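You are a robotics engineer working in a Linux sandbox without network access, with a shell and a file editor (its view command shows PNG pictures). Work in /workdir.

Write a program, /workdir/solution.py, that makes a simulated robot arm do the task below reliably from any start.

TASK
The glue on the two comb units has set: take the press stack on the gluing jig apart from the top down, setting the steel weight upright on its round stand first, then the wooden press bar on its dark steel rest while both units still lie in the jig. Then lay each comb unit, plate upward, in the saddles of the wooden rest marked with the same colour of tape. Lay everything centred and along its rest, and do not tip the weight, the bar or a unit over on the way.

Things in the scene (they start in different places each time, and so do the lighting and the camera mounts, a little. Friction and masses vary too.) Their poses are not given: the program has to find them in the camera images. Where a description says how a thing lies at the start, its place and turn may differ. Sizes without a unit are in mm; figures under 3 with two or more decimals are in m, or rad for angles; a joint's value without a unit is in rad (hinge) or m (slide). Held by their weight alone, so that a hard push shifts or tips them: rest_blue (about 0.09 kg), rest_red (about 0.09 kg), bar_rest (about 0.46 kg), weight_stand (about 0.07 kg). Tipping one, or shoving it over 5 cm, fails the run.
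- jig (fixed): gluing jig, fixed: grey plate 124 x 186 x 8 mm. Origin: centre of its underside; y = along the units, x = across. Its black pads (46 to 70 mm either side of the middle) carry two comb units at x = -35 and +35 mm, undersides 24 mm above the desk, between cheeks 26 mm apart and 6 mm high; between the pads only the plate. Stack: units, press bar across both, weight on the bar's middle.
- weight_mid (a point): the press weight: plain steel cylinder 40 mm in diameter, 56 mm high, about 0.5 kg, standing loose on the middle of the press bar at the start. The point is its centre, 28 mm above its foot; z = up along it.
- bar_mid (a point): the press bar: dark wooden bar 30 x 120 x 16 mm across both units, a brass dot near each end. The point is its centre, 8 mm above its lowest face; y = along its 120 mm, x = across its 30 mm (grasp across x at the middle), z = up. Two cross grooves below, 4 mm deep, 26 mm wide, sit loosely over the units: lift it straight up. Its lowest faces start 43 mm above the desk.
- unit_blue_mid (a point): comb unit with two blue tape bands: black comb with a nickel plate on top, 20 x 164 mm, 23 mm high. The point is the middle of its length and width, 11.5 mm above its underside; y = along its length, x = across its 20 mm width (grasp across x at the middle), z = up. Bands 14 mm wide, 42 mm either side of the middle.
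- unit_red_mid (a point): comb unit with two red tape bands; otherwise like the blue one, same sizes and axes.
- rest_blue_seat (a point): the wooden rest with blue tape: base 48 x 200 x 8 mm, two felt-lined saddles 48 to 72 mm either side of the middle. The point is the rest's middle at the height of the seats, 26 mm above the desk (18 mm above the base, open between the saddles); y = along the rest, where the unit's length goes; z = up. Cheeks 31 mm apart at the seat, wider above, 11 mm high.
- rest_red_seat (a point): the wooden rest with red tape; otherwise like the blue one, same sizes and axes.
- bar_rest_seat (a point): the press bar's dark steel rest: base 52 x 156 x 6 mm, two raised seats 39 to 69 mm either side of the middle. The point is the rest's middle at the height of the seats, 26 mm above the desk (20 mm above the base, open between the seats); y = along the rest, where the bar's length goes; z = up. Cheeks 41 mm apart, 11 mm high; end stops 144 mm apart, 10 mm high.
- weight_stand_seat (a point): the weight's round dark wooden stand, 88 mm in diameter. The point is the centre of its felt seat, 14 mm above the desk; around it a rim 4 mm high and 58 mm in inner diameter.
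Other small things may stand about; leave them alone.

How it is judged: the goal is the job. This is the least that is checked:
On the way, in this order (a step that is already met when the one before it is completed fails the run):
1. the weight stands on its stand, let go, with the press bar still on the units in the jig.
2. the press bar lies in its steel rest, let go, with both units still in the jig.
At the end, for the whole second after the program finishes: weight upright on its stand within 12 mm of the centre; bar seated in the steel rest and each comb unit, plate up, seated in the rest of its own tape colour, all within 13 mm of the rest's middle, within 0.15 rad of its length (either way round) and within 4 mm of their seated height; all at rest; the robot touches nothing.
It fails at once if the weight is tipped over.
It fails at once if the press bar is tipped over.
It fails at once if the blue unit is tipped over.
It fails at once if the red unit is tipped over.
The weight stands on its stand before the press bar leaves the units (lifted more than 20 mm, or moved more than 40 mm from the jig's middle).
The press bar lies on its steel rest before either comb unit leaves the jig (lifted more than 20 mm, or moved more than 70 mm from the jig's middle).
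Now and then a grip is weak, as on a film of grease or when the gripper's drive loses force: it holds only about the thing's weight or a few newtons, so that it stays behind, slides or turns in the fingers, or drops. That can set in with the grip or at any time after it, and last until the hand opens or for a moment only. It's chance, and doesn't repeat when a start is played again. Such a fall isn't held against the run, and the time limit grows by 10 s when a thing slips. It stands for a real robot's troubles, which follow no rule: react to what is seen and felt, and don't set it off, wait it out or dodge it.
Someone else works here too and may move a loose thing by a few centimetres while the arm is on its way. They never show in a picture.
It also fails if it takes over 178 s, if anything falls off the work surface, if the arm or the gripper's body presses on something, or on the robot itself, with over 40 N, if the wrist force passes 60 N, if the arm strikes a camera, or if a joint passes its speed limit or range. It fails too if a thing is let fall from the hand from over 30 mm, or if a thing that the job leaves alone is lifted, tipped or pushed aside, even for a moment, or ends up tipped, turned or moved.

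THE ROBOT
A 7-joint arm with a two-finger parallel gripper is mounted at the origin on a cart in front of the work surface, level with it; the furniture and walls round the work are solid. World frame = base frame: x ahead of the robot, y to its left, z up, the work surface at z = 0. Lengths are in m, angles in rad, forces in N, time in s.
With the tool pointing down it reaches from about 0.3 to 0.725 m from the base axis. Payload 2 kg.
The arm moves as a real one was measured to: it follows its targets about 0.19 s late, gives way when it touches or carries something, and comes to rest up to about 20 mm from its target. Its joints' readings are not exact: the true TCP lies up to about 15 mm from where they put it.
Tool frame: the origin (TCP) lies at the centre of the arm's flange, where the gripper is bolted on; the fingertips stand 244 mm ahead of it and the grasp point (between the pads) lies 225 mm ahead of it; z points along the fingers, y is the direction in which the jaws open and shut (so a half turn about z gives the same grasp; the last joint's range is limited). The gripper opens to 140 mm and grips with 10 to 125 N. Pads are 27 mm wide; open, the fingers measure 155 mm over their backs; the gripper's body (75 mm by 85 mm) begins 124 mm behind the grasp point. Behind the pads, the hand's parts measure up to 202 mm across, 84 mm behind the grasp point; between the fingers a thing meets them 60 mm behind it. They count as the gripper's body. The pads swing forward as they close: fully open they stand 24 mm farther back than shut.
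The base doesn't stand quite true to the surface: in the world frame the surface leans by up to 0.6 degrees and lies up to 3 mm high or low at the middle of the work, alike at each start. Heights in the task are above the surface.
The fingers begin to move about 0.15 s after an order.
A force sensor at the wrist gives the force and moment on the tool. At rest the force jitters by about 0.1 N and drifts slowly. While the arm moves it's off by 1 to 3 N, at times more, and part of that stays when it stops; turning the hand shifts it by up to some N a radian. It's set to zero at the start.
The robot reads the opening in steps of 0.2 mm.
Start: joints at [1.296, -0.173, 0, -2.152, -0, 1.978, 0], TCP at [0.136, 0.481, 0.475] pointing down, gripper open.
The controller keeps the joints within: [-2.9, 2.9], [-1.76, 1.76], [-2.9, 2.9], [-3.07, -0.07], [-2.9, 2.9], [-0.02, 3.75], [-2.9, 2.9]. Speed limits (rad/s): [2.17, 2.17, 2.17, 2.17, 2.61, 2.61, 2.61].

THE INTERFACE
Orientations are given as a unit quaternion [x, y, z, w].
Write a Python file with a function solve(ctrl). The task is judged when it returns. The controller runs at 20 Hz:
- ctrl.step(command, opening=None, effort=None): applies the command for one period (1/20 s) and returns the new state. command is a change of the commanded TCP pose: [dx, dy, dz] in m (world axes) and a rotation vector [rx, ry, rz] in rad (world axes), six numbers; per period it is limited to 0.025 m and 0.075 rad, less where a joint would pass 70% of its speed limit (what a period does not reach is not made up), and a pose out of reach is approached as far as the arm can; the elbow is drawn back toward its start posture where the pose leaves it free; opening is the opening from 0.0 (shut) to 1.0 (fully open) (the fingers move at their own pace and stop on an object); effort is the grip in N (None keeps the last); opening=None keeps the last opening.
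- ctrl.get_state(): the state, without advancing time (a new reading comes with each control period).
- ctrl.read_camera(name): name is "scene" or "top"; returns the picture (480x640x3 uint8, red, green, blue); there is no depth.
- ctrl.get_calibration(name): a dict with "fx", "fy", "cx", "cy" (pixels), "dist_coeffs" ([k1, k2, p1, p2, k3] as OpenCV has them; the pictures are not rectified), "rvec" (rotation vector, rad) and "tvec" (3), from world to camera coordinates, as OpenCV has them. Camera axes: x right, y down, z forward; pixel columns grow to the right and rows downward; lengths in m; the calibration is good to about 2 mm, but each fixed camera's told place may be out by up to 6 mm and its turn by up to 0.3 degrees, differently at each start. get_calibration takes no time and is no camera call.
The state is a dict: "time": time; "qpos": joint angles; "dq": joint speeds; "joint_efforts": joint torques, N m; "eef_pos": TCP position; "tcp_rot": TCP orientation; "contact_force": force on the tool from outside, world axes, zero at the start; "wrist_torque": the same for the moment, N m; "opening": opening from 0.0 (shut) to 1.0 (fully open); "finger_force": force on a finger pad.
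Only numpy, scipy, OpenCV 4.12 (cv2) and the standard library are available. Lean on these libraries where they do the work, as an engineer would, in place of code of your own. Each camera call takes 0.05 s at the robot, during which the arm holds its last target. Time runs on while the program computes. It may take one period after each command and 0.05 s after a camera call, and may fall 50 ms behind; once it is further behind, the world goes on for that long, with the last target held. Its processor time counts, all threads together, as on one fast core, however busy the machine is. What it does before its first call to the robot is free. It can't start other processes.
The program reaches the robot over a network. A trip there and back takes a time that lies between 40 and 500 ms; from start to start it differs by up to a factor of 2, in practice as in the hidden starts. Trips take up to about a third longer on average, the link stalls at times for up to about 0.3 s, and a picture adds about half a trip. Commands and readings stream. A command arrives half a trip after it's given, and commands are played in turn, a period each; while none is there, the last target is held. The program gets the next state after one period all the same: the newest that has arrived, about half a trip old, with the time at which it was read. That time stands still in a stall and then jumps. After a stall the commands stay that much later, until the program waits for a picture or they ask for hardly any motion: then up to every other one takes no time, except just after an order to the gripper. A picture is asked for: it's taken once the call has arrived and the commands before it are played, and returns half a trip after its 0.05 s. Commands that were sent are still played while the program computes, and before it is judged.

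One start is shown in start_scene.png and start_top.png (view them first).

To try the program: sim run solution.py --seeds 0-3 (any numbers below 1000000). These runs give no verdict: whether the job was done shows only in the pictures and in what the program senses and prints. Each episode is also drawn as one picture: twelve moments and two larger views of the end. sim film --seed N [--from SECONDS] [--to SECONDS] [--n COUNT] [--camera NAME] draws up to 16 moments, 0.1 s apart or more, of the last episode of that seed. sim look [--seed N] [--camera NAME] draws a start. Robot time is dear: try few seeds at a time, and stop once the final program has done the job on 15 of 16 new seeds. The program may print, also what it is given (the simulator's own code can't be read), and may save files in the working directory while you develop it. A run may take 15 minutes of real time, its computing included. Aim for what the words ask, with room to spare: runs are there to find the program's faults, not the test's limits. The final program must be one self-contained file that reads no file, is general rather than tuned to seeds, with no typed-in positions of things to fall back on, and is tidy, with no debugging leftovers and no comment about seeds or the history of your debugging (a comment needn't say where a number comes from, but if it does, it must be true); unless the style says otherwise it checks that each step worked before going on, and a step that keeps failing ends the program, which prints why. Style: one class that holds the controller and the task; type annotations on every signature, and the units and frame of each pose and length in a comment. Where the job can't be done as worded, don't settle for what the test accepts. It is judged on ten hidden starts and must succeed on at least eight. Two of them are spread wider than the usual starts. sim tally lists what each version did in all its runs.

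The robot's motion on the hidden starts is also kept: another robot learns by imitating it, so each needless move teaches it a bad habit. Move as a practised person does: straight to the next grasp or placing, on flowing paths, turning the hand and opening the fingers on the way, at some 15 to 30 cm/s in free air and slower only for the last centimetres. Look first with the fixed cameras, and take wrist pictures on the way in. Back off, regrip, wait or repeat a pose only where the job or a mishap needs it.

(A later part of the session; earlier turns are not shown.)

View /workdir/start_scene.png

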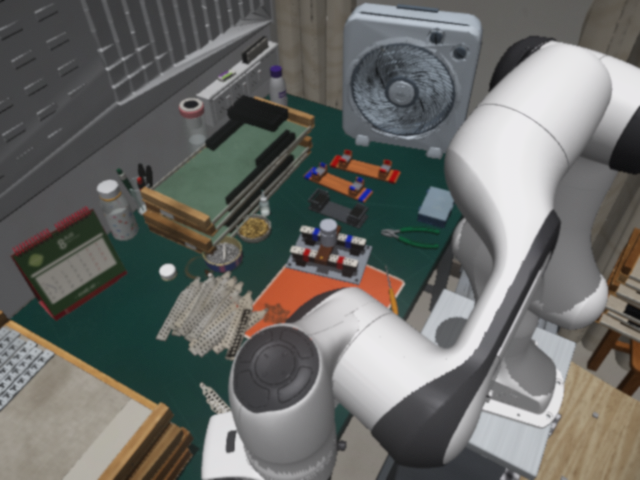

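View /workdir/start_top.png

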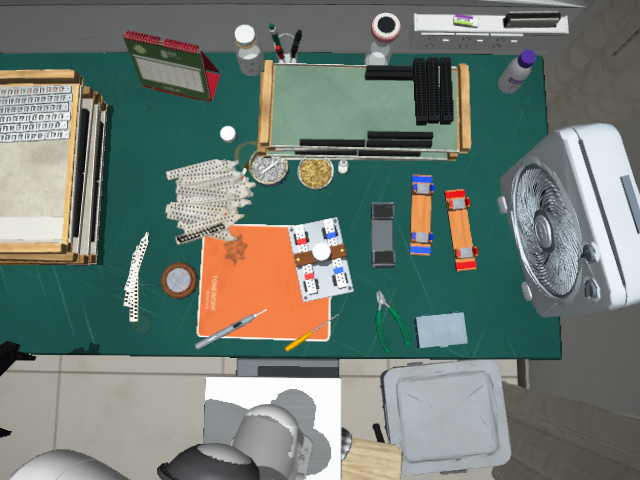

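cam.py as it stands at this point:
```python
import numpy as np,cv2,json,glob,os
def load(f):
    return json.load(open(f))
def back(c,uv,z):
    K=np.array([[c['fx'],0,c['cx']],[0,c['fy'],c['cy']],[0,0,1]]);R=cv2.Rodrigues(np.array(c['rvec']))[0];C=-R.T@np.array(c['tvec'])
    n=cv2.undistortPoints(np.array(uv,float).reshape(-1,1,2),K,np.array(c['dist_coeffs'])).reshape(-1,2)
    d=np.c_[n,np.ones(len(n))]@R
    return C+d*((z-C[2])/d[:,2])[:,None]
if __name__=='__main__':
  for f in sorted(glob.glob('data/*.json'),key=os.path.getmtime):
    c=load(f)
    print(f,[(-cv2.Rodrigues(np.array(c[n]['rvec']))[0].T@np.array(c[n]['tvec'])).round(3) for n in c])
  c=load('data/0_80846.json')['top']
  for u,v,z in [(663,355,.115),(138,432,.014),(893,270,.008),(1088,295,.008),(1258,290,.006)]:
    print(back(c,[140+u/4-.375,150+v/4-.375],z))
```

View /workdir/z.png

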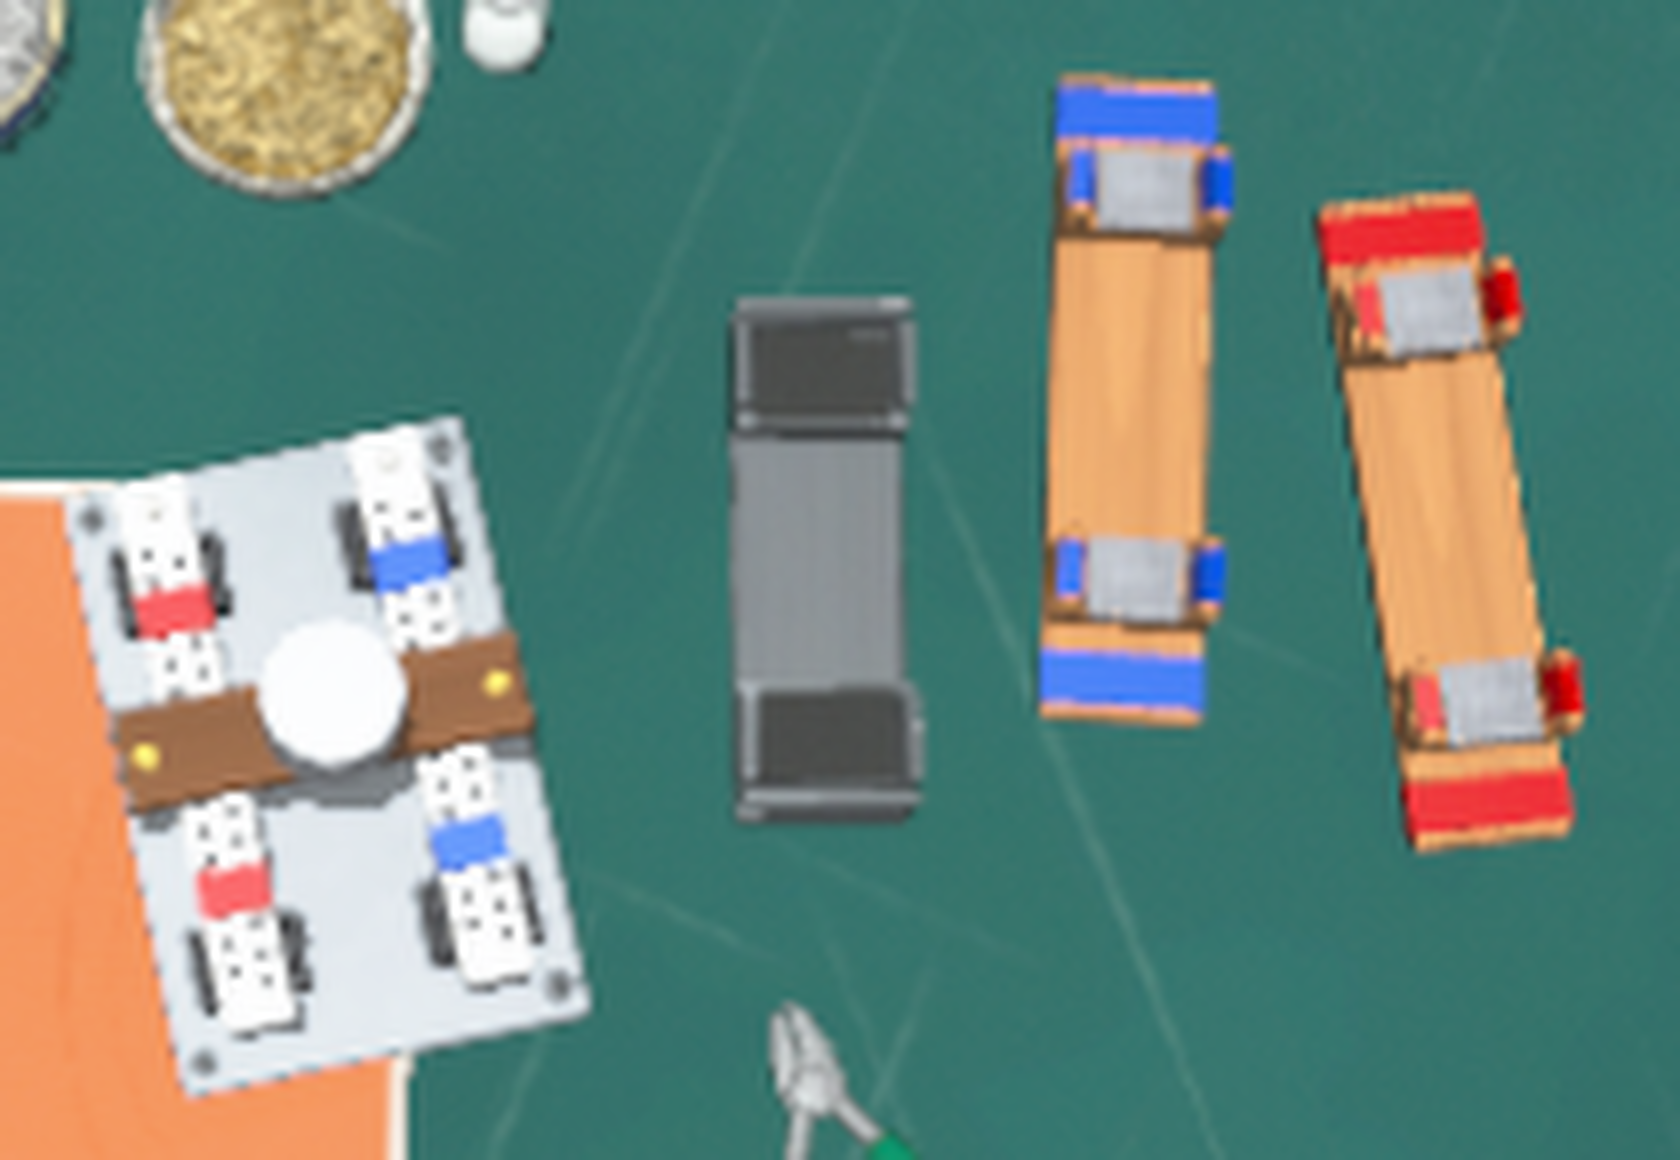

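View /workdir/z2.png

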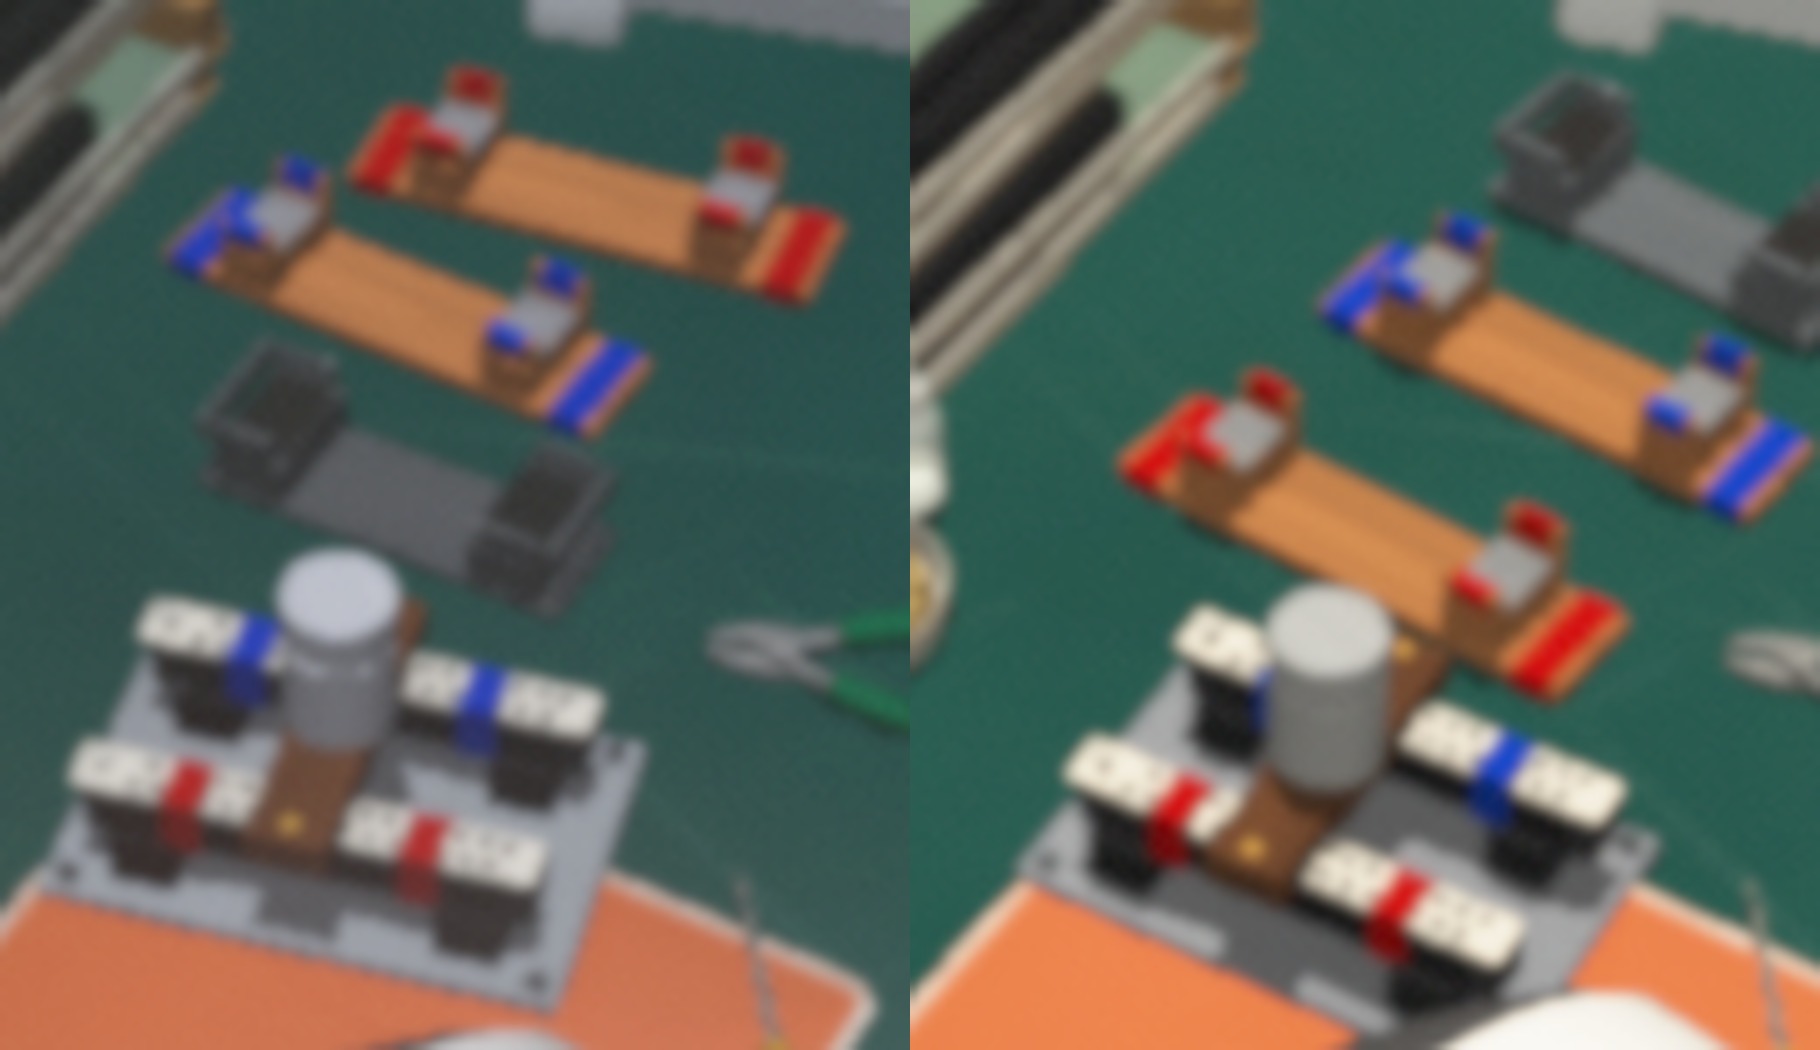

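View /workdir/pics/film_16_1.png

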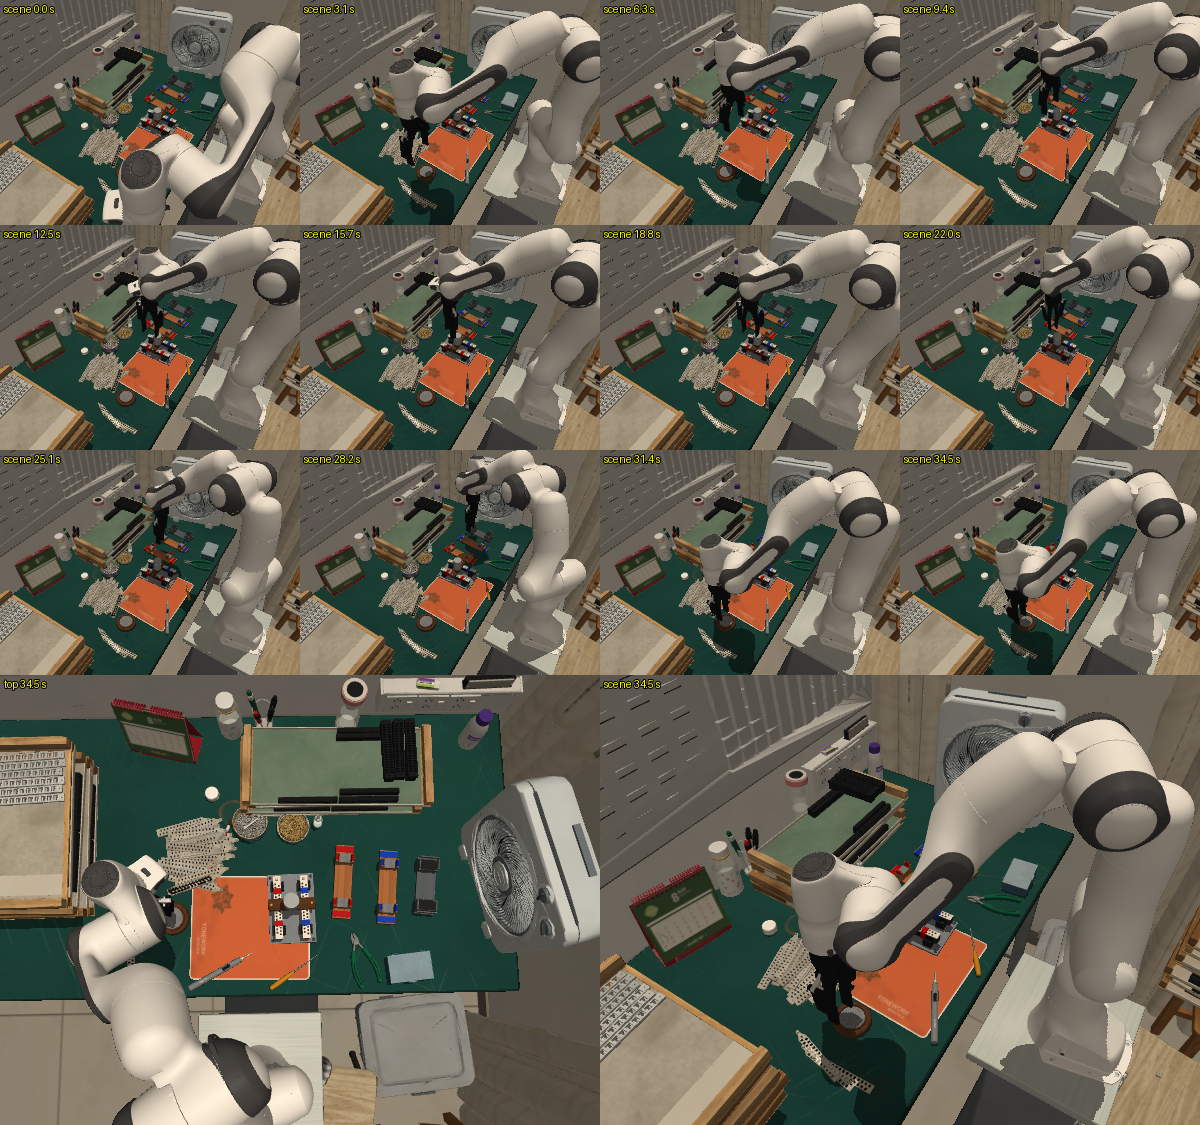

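```bash
cd /workdir; cat > vis.py <<'E'
from __future__ import annotations

from typing import Any, Callable

import cv2
import numpy as np
from scipy.spatial.transform import Rotation

cv2.setNumThreads(1)

Array = np.ndarray
Pose = np.ndarray  # 4x4 rigid transform, m; in the desk frame unless a comment says otherwise
Prism = tuple[Array, str]  # lower and upper ring of corners (2, n, 3), m, own frame; material
Body = tuple[list[Prism], Pose]
Camera = dict[str, Any]  # "K", "dist", "blur" (px) and "pose" (camera frame to desk frame)
Window = tuple[int, int, int, int]  # left, top, width, height, px

# ---------------------------------------------------------------- shapes

COLOURS = {  # RGB of a lit upper face
    "wood": (215, 140, 75), "walnut": (110, 62, 35), "felt": (155, 155, 158),
    "red": (215, 25, 25), "blue": (35, 70, 220), "nickel": (230, 228, 220),
    "steel": (205, 205, 208), "plate": (170, 177, 185), "dark steel": (95, 98, 102),
    "black": (35, 35, 35), "brass": (225, 175, 75), "cap": (85, 85, 87),
}
MATERIALS = list(COLOURS)


def box(x: tuple[float, float], y: tuple[float, float], z: tuple[float, float], material: str) -> Prism:
    """A box between the given bounds (mm, the body's own frame)."""
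    outline = [(x[0], y[0]), (x[1], y[0]), (x[1], y[1]), (x[0], y[1])]
    return np.array([[(*corner, h) for corner in outline] for h in z]) / 1000, material


def disc(radius: float, z: tuple[float, float], material: str, y: float = 0.0) -> Prism:
    """An upright cylinder on the y axis (mm, the body's own frame)."""
    angles = np.linspace(0, 2 * np.pi, 24, endpoint=False)
    return np.array([[(radius * np.cos(a), y + radius * np.sin(a), h) for a in angles] for h in z]) / 1000, material


def mirrored(prisms: list[Prism], axes: str) -> list[Prism]:
    """The prisms together with their mirror images along each of the named axes."""
    for axis in axes:
        flip = np.where(np.arange(3) == "xy".index(axis), -1, 1)
        prisms = prisms + [(corners * flip, material) for corners, material in prisms]
    return prisms


def unit_shape(tape: str) -> list[Prism]:
    """A comb unit with bands of the given colour."""
    spans = [(0, 35), (49, 82)]  # mm from the middle
    return mirrored([box((-10, 10), span, (0, 21), "black") for span in spans]
                    + [box((-10, 10), span, (21, 23), "nickel") for span in spans]
                    + [box((-10, 10), (35, 49), (0, 21), tape), box((-10, 10), (35, 49), (21, 23), tape)], "y")


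def rest_shape(tape: str) -> list[Prism]:
    """A wooden rest with tape of the given colour."""
    cheeks = [box((15.5, 24), (48, 72), (26, 35), "wood"), box((17, 25), (52, 68), (35, 37), tape)]
    end = [box((-24, 24), (79, 96), (7, 8.3), tape), box((-22, 22), (48, 72), (8, 25), "wood"),
           box((-15, 15), (48, 72), (25, 26), "felt")]
    return [box((-24, 24), (-100, 100), (0, 8), "wood")] + mirrored(end + mirrored(cheeks, "x"), "y")


# A body's frame: origin at the middle of its underside, y along its length, z up.
SHAPES = {
    "jig": [box((-62, 62), (-93, 93), (0, 8), "plate")] + mirrored(
        [box((18, 52), (46, 70), (8, 24), "black"), box((18, 22), (46, 70), (24, 30), "black"),
         box((48, 52), (46, 70), (24, 30), "black")], "xy"),
    "weight": [disc(20, (0, 56), "steel")],
    "bar": [box((-15, 15), (-60, 60), (4, 16), "walnut"), box((-15, 15), (-22, 22), (0, 4), "walnut")] + mirrored(
        [box((-15, 15), (48, 60), (0, 4), "walnut"), disc(3.5, (16, 16.5), "brass", 52)], "y"),
    "blue unit": unit_shape("blue"),
    "red unit": unit_shape("red"),
    "stand": [disc(44, (0, 16), "walnut"), disc(29, (15, 16), "felt")],
    "bar rest": [box((-26, 26), (-78, 78), (0, 6), "dark steel")] + mirrored(
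        [box((-25, 25), (39, 69), (6, 25), "dark steel"), box((-20.5, 20.5), (39, 69), (25, 26), "black"),
         box((-25, 25), (72, 77), (6, 36), "dark steel")]
        + mirrored([box((20.5, 25), (39, 69), (26, 37), "dark steel")], "x"), "y"),
    "blue rest": rest_shape("blue"),
    "red rest": rest_shape("red"),
}

# ---------------------------------------------------------------- geometry


def rigid(position: Array | tuple = (0, 0, 0), turn: Array | tuple = (0, 0, 0)) -> Pose:
    """The pose with the given origin (m) and rotation vector (rad)."""
    pose = np.eye(4)
    pose[:3, :3] = cv2.Rodrigues(np.array(turn, float))[0]
    pose[:3, 3] = position
    return pose


def apply(pose: Pose, points: Array) -> Array:
    """Points (m) of a pose's own frame, expressed in the frame that the pose is given in."""
    return np.asarray(points) @ pose[:3, :3].T + pose[:3, 3]


def yaw_of(pose: Pose) -> float:
    """Heading (rad) of a pose's x axis about the vertical."""
    return float(np.arctan2(pose[1, 0], pose[0, 0]))


def project(camera: Camera, points: Array) -> Array:
    """Pixels of points (m, desk frame)."""
    local = (np.reshape(points, (-1, 3)) - camera["pose"][:3, 3]) @ camera["pose"][:3, :3]
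    return cv2.projectPoints(local, np.zeros(3), np.zeros(3), camera["K"], camera["dist"])[0].reshape(-1, 2)


def back_project(camera: Camera, pixels: Array, height: float) -> Array:
    """The points (m, desk frame) at a given height (m) that are seen at the given pixels."""
    flat = cv2.undistortPoints(np.reshape(pixels, (-1, 1, 2)).astype(float), camera["K"], camera["dist"])[:, 0]
    rays = np.c_[flat, np.ones(len(flat))] @ camera["pose"][:3, :3].T
    eye = camera["pose"][:3, 3]
    return eye + rays * ((height - eye[2]) / rays[:, 2:])


def corners_of(body: Body) -> Array:
    """All corners of a body (m, desk frame)."""
    return apply(body[1], np.concatenate([corners.reshape(-1, 3) for corners, _ in body[0]]))


# ---------------------------------------------------------------- vision

OVERSAMPLE = 4
OWN = 2 * len(MATERIALS) + 1  # face labels from here up belong to the body being looked for


def window_round(camera: Camera, body: Body, margin: int) -> Window:
    """The body's bounding box in the picture, with a margin (px)."""
    pixels = project(camera, corners_of(body))
    low, high = np.floor(pixels.min(0)) - margin, np.ceil(pixels.max(0)) + margin
    return int(low[0]), int(low[1]), int(high[0] - low[0]), int(high[1] - low[1])


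def crop(picture: Array, window: Window) -> Array:
    """A window of a picture as floats, zero beyond the picture's border."""
    shift = np.array([[1.0, 0, -window[0]], [0, 1.0, -window[1]]])
    return cv2.warpAffine(picture, shift, window[2:], flags=cv2.INTER_NEAREST).astype(np.float32)


def polygons_of(camera: Camera, body: Body, window: Window, first_label: int) -> list[tuple]:
    """For each prism: its rank in the painting order, outline, upper face and label."""
    points = corners_of(body)
    pixels = np.int32(np.round(16 * (OVERSAMPLE * (project(camera, points) - window[:2] + 0.5) - 0.5)))
    ranks = points[:, 2] - 0.01 * np.linalg.norm(points[:, :2] - camera["pose"][:2, 3], axis=1)
    polygons, start = [], 0
    for corners, material in body[0]:
        middle, end = start + corners.shape[1], start + 2 * corners.shape[1]
        polygons.append((ranks[start:middle].mean(), cv2.convexHull(pixels[start:end]), pixels[middle:end],
                         first_label + 2 * MATERIALS.index(material)))
        start = end
    return polygons


def paint(polygons: list[tuple], window: Window) -> Array:
    """An oversampled picture of face labels: one for each material's sides, the next for its top."""
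    labels = np.zeros((window[3] * OVERSAMPLE, window[2] * OVERSAMPLE), np.uint8)
    for _, outline, top, label in sorted(polygons, key=lambda polygon: polygon[0]):
        cv2.fillConvexPoly(labels, outline, label, shift=4)
        cv2.fillConvexPoly(labels, top, label + 1, shift=4)
    return labels


def soften(fine: Array, blur: float) -> Array:
    """An oversampled picture as a camera with the given blur (px) would record it."""
    coarse = cv2.resize(fine, None, fx=1 / OVERSAMPLE, fy=1 / OVERSAMPLE, interpolation=cv2.INTER_AREA)
    return cv2.GaussianBlur(coarse.astype(np.float32), (0, 0), blur)


def coverage(labels: Array, wanted: list[int], blur: float) -> Array:
    """The share of each pixel that each wanted label covers: (rows, columns, labels)."""
    return np.dstack([soften((labels == label).view(np.uint8) * np.uint8(255), blur) for label in wanted]) / 255


def labels_in(labels: Array) -> list[int]:
    """The labels that occur, the background's first."""
    counts = cv2.calcHist([labels], [0], None, [2 * OWN], [0, 2 * OWN]).ravel()
    return [0] + [label for label in range(1, 2 * OWN) if counts[label]]


def colour_of(label: int) -> Array:
    """Expected RGB of a face label; sides catch less light than tops."""
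    material, is_top = divmod(label - (OWN if label >= OWN else 1), 2)
    return np.array(COLOURS[MATERIALS[material]]) * (1.0 if is_top else 0.55)


def local_mean(values: Array, weights: Array, sigma: float) -> Array:
    """Weighted Gaussian mean (sigma in px) round each pixel."""
    total = cv2.GaussianBlur(weights, (0, 0), sigma) + 1e-6
    if values.ndim == 3:
        weights, total = weights[..., None], total[..., None]
    return cv2.GaussianBlur(values * weights, (0, 0), sigma) / total


def align(camera: Camera, picture: Array, clear: Array, shape: list[Prism], place: Callable[[Array], Pose],
          size: int, others: list[Body], dbg=None) -> tuple[Pose, float]:
    """Refine a pose by drawing the body among the others and comparing that with the picture.

    place maps `size` offsets, scaled so that 1 moves the body by about 1 mm, to a pose; `clear` is 1
    where nothing unmodelled hides the view. Face colours and shadows are estimated along the way.
    Returns the pose and the share of the body's contrast that the drawing explains.
    """
    offsets, blur = np.zeros(size), camera["blur"]
    window = window_round(camera, (shape, place(offsets)), 9)
    seen, usable = crop(picture, window), crop(clear, window)
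    fixed = [polygon for body in others for polygon in polygons_of(camera, body, window, 1)]

    def draw(values: Array) -> Array:
        return paint(fixed + polygons_of(camera, (shape, place(values)), window, OWN), window)

    light, trust, slopes, moved = np.ones_like(usable), np.ones_like(usable), None, np.inf
    for iteration in range(10):
        labels = draw(offsets)
        present = labels_in(labels)
        shares = coverage(labels, present, blur)
        own = shares[..., np.array(present) >= OWN].sum(2)
        region = (cv2.dilate(own, np.ones((3, 3))) > 0.1) * usable
        inside = region > 0
        if np.count_nonzero(own * usable > 0.5) < 30:
            return place(offsets), 0.0
        backdrop = local_mean(seen, (shares[..., 0] > 0.97) * usable, 2.0)
        behind = shares[..., :1] * backdrop
        lit = shares[inside][:, 1:] * light[inside][:, None]
        weighted = lit.T * trust[inside]
        expected = np.array([colour_of(label) for label in present[1:]])
        colours = np.linalg.solve(weighted @ lit + 0.5 * np.eye(len(expected)),
                                  weighted @ (seen - behind)[inside] + 0.5 * expected)
        drawn = shares[..., 1:] @ colours.astype(np.float32)
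        light = local_mean(((seen - behind) * drawn).sum(2) + 300, region, 3.0) / (
            local_mean((drawn * drawn).sum(2) + 300, region, 3.0) + 1e-6)
        light = np.clip(light, 0.3, 2.0)
        model = behind + drawn * light[..., None]
        error = seen - model
        misfit = (error ** 2).sum(2)
        trust = 1 / (1 + misfit / (4 * np.median(misfit[inside]) + 50))
        if moved > 1.0:
            slopes = [(coverage(draw(offsets + step), present, blur) - shares_back)[inside_all]
                      for step in () for shares_back, inside_all in ()]
            slopes = [(coverage(draw(offsets + step), present, blur)
                       - coverage(draw(offsets - step), present, blur)) / 2.5 for step in 1.25 * np.eye(size)]
            sloped, moved = present, 0.0
        palette = np.array([colours[present.index(label) - 1] if label in present else colour_of(label)
                            for label in sloped[1:]])
        root = np.sqrt(trust[inside])[:, None]
        jacobian = np.array([((slope[inside][:, :1] * backdrop[inside] + slope[inside][:, 1:] @ palette
                               * light[inside][:, None]) * root).ravel() for slope in slopes]).T
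        step = np.linalg.solve(jacobian.T @ jacobian + np.eye(size), jacobian.T @ (error[inside] * root).ravel())
        step = np.clip(1.3 * step, -3, 3)
        offsets = offsets + step
        moved += 0.4 * np.abs(step).max()
        if iteration > 1 and np.abs(step).max() < 0.12:
            break
    contrast = ((seen - local_mean(seen, region, 3.0)) ** 2).sum(2)
    if dbg is not None: dbg.append((seen, model*region[...,None], {l:c for l,c in zip(present[1:],colours)}, iteration))
    return place(offsets), float(1 - misfit[inside].sum() / contrast[inside].sum())


def slider(pose: Pose) -> Callable[[Array], Pose]:
    """Offsets (mm along x and y, then an optional turn in mm at 60 mm) to poses slid over the desk."""
    def place(offsets: Array) -> Pose:
        return pose @ rigid((offsets[0] / 1000, offsets[1] / 1000, 0), (0, 0, offsets[2:].sum() / 60))
    return place


def tones(rgb: Array) -> Array:
    """Colour features in which a shadow counts for little: chromaticity and a faint log brightness."""
    total = rgb.sum(-1, keepdims=True) + 45
    return np.concatenate([(rgb + 15) / total / 0.075, np.log(total) / 0.7], -1).astype(np.float32)


def search(camera: Camera, picture: Array, clear: Array, body: Body, turns: Array, reach: int,
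           shrink: int = 1) -> list[tuple[float, Pose]]:
    """Best place and score for each turn (rad) of a body within `reach` px of its pose, best first.

    The score, at most about 1, tells how well each material's colour fills its drawn area and stops at
    its edges. Pictures are shrunk by the given factor for speed.
    """
    shape, pose = body
    extent = np.abs(corners_of((shape, np.eye(4)))).max(0) * 1000  # mm
    window = window_round(camera, ([disc(np.hypot(*extent[:2]), (0, extent[2]), "black")], pose), 4)
    window = (*window[:2], window[2] // shrink * shrink, window[3] // shrink * shrink)
    area = (window[0] - reach, window[1] - reach, window[2] + 2 * reach, window[3] + 2 * reach)

    def small(image: Array) -> Array:
        return cv2.resize(image, None, fx=1 / shrink, fy=1 / shrink, interpolation=cv2.INTER_AREA)

    seen, usable = tones(small(crop(picture, area))), small(crop(clear, area))
    wanted = sorted({OWN + 2 * MATERIALS.index(material) + 1 for _, material in shape})
    likeness = [np.exp(-0.5 * ((seen - tones(colour_of(label))) ** 2).sum(2)) * usable for label in wanted]
    centre = project(camera, apply(pose, (0, 0, extent[2] / 2000)))
    found = []
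    for turn in turns:
        turned = pose @ rigid(turn=(0, 0, turn))
        shares = coverage(paint(polygons_of(camera, (shape, turned), window, OWN), window), wanted, camera["blur"])
        score, full = 0.0, 1e-6
        for index, like in enumerate(likeness):
            share = small(shares[..., index])
            if share.sum() * shrink ** 2 > 20:
                kernel = share - cv2.GaussianBlur(share, (0, 0), 3.0 / shrink)
                score = score + cv2.matchTemplate(like, kernel, cv2.TM_CCORR)
                full += (share * kernel).sum()
        _, best, _, spot = cv2.minMaxLoc(score / full)
        turned[:2, 3] = back_project(camera, centre + np.array(spot) * shrink - reach, pose[2, 3] + extent[2] / 2000)[0, :2]
        found.append((best, turned))
    return sorted(found, key=lambda entry: -entry[0])
E
python3 - <<'E'
s=open('/workdir/vis.py').read()
s=s.replace('''            slopes = [(coverage(draw(offsets + step), present, blur) - shares_back)[inside_all]
                      for step in () for shares_back, inside_all in ()]
''','')
open('/workdir/vis.py','w').write(s)
E
cat > t1.py <<'E'
import glob,os,json,time,pickle
from vis import *
np.set_printoptions(precision=1,suppress=True,linewidth=200)
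def mk(c,n):
    return dict(K=np.array([[c['fx'],0,c['cx']],[0,c['fy'],c['cy']],[0,0,1]]),dist=np.array(c['dist_coeffs']),blur={'top':.55,'scene':1.1}[n],pose=np.linalg.inv(rigid(c['tvec'],c['rvec'])))
if __name__=='__main__':
  rows={'top':[],'scene':[]};out=[];cols={}
  for f in sorted(glob.glob('data/*.json'),key=os.path.getmtime):
    c=json.load(open(f));cam={n:mk(c[n],n) for n in c};im={n:cv2.imread(f[:-5]+f'_{n}.png')[...,::-1].copy() for n in c}
    clear=np.ones((480,640),np.uint8);P={};t0=time.process_time();msg=''
    for n in ('stand','bar rest','blue rest','red rest','blue unit','red unit'):
        r=search(cam['top'],im['top'],clear,(SHAPES[n],rigid((.5,-.1,.024 if 'unit' in n else 0))),[0] if n=='stand' else np.arange(0,np.pi,np.pi/24),200,2)
        far=[x[0] for x in r if np.linalg.norm(x[1][:2,3]-r[0][1][:2,3])>.03]
        msg+=' %.2f/%.2f'%(r[0][0],max(far+[0]));P[n]=r[0][1]
    t1=time.process_time()
    m=(P['blue unit'][:3,3]+P['red unit'][:3,3])/2;y=yaw_of(P['blue unit'])
    P['jig']=rigid((*m[:2],0),(0,0,y));P['bar']=rigid((*m[:2],.043),(0,0,y+np.pi/2));P['weight']=rigid((*m[:2],.059))
    order=['blue unit','red unit','jig','bar','weight','stand','bar rest','blue rest','red rest'];res={}
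    for cn in ('top','scene'):
        d=[];q=[]
        if cn=='scene':
            sh=np.zeros(3)
            r=search(cam[cn],im[cn],clear,(SHAPES['red rest'],P['red rest']),[0],12)
            sh=r[0][1][:3,3]-P['red rest'][:3,3];P={n:rigid(sh)@p for n,p in P.items()}
        for n in order:
            if cn=='scene' and n=='stand':continue
            P[n],s=align(cam[cn],im[cn],clear,SHAPES[n],slider(P[n]),2 if n in('stand','weight') else 3,[(SHAPES[o],P[o]) for o in P if o!=n],d);q.append(s)
            for l,cc in d[-1][2].items():
                if l>=OWN: cols.setdefault((cn,n,MATERIALS[(l-OWN)//2],(l-OWN)%2),[]).append(cc)
        res[cn]={n:p.copy() for n,p in P.items()}
        print(cn,' '.join('%.2f(%d)'%(a,b[3]) for a,b in zip(q,d)))
        pad=lambda a:np.pad(a,((0,115-a.shape[0]),(0,2),(0,0)))
        if len(rows[cn])<2: rows[cn].append(np.vstack([np.hstack([pad(x[k]) for x in d]) for k in(0,1)]))
    print(f,msg,'%.2f %.2f'%(t1-t0,time.process_time()-t1))
    print('  ',[np.r_[(res['scene'][n][:2,3]-res['top'][n][:2,3])*1e3,(yaw_of(res['scene'][n])-yaw_of(res['top'][n]))*60] for n in order if n!='stand'].__repr__().replace('array',''))
    out.append((f,res))
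  pickle.dump(out,open('t1.pkl','wb'))
  for k,v in cols.items(): print(k,np.median(v,0),np.std(v,0))
  for cn in rows:
    w=max(r.shape[1] for r in rows[cn]);cv2.imwrite(f'm_{cn}.png',cv2.resize(np.clip(np.vstack([np.pad(r,((0,0),(0,w-r.shape[1]),(0,0))) for r in rows[cn]]),0,255)[...,::-1].astype(np.uint8),None,fx=3.5,fy=3.5,interpolation=cv2.INTER_CUBIC))
E
export OMP_NUM_THREADS=1 OPENBLAS_NUM_THREADS=1; python3 t1.py
```

View /workdir/m_top.png

View /workdir/m_scene.png

```text
top 0.50(8) 0.22(9) -1.51(8) -1.54(8) -0.44(9) 0.72(7) -0.04(3) 0.46(3) 0.86(5)
scene 0.60(4) 0.08(9) -1.44(9) -0.69(9) -1.19(2) 0.64(3) 0.89(3) 0.83(2)
data/0_80848.json  0.86/0.00 0.46/0.25 0.67/0.24 0.79/0.24 0.43/0.41 0.41/0.39 0.20 0.53
   [([ 6.9, -3.3,  0.6]), ([6.6, 0.1, 1.9]), ([10. ,  2.9,  3.1]), ([   4. ,   17.7, -361. ]), ([ 5.1, -0.7,  0. ]), ([ 7.5, -1.9, -4.6]), ([ 6.5, -2.3, -2.1]), ([ 6.4, -1.2,  0.3])]
top 0.10(2) 0.06(9) -0.23(9) -0.16(9) -0.18(8) 0.63(4) 0.48(9) 0.77(3) 0.87(2)
Traceback (most recent call last):
  File "/workdir/t1.py", line 28, in <module>
    for l,cc in d[-1][2].items():
                ~^^^^
IndexError: list index out of range
```

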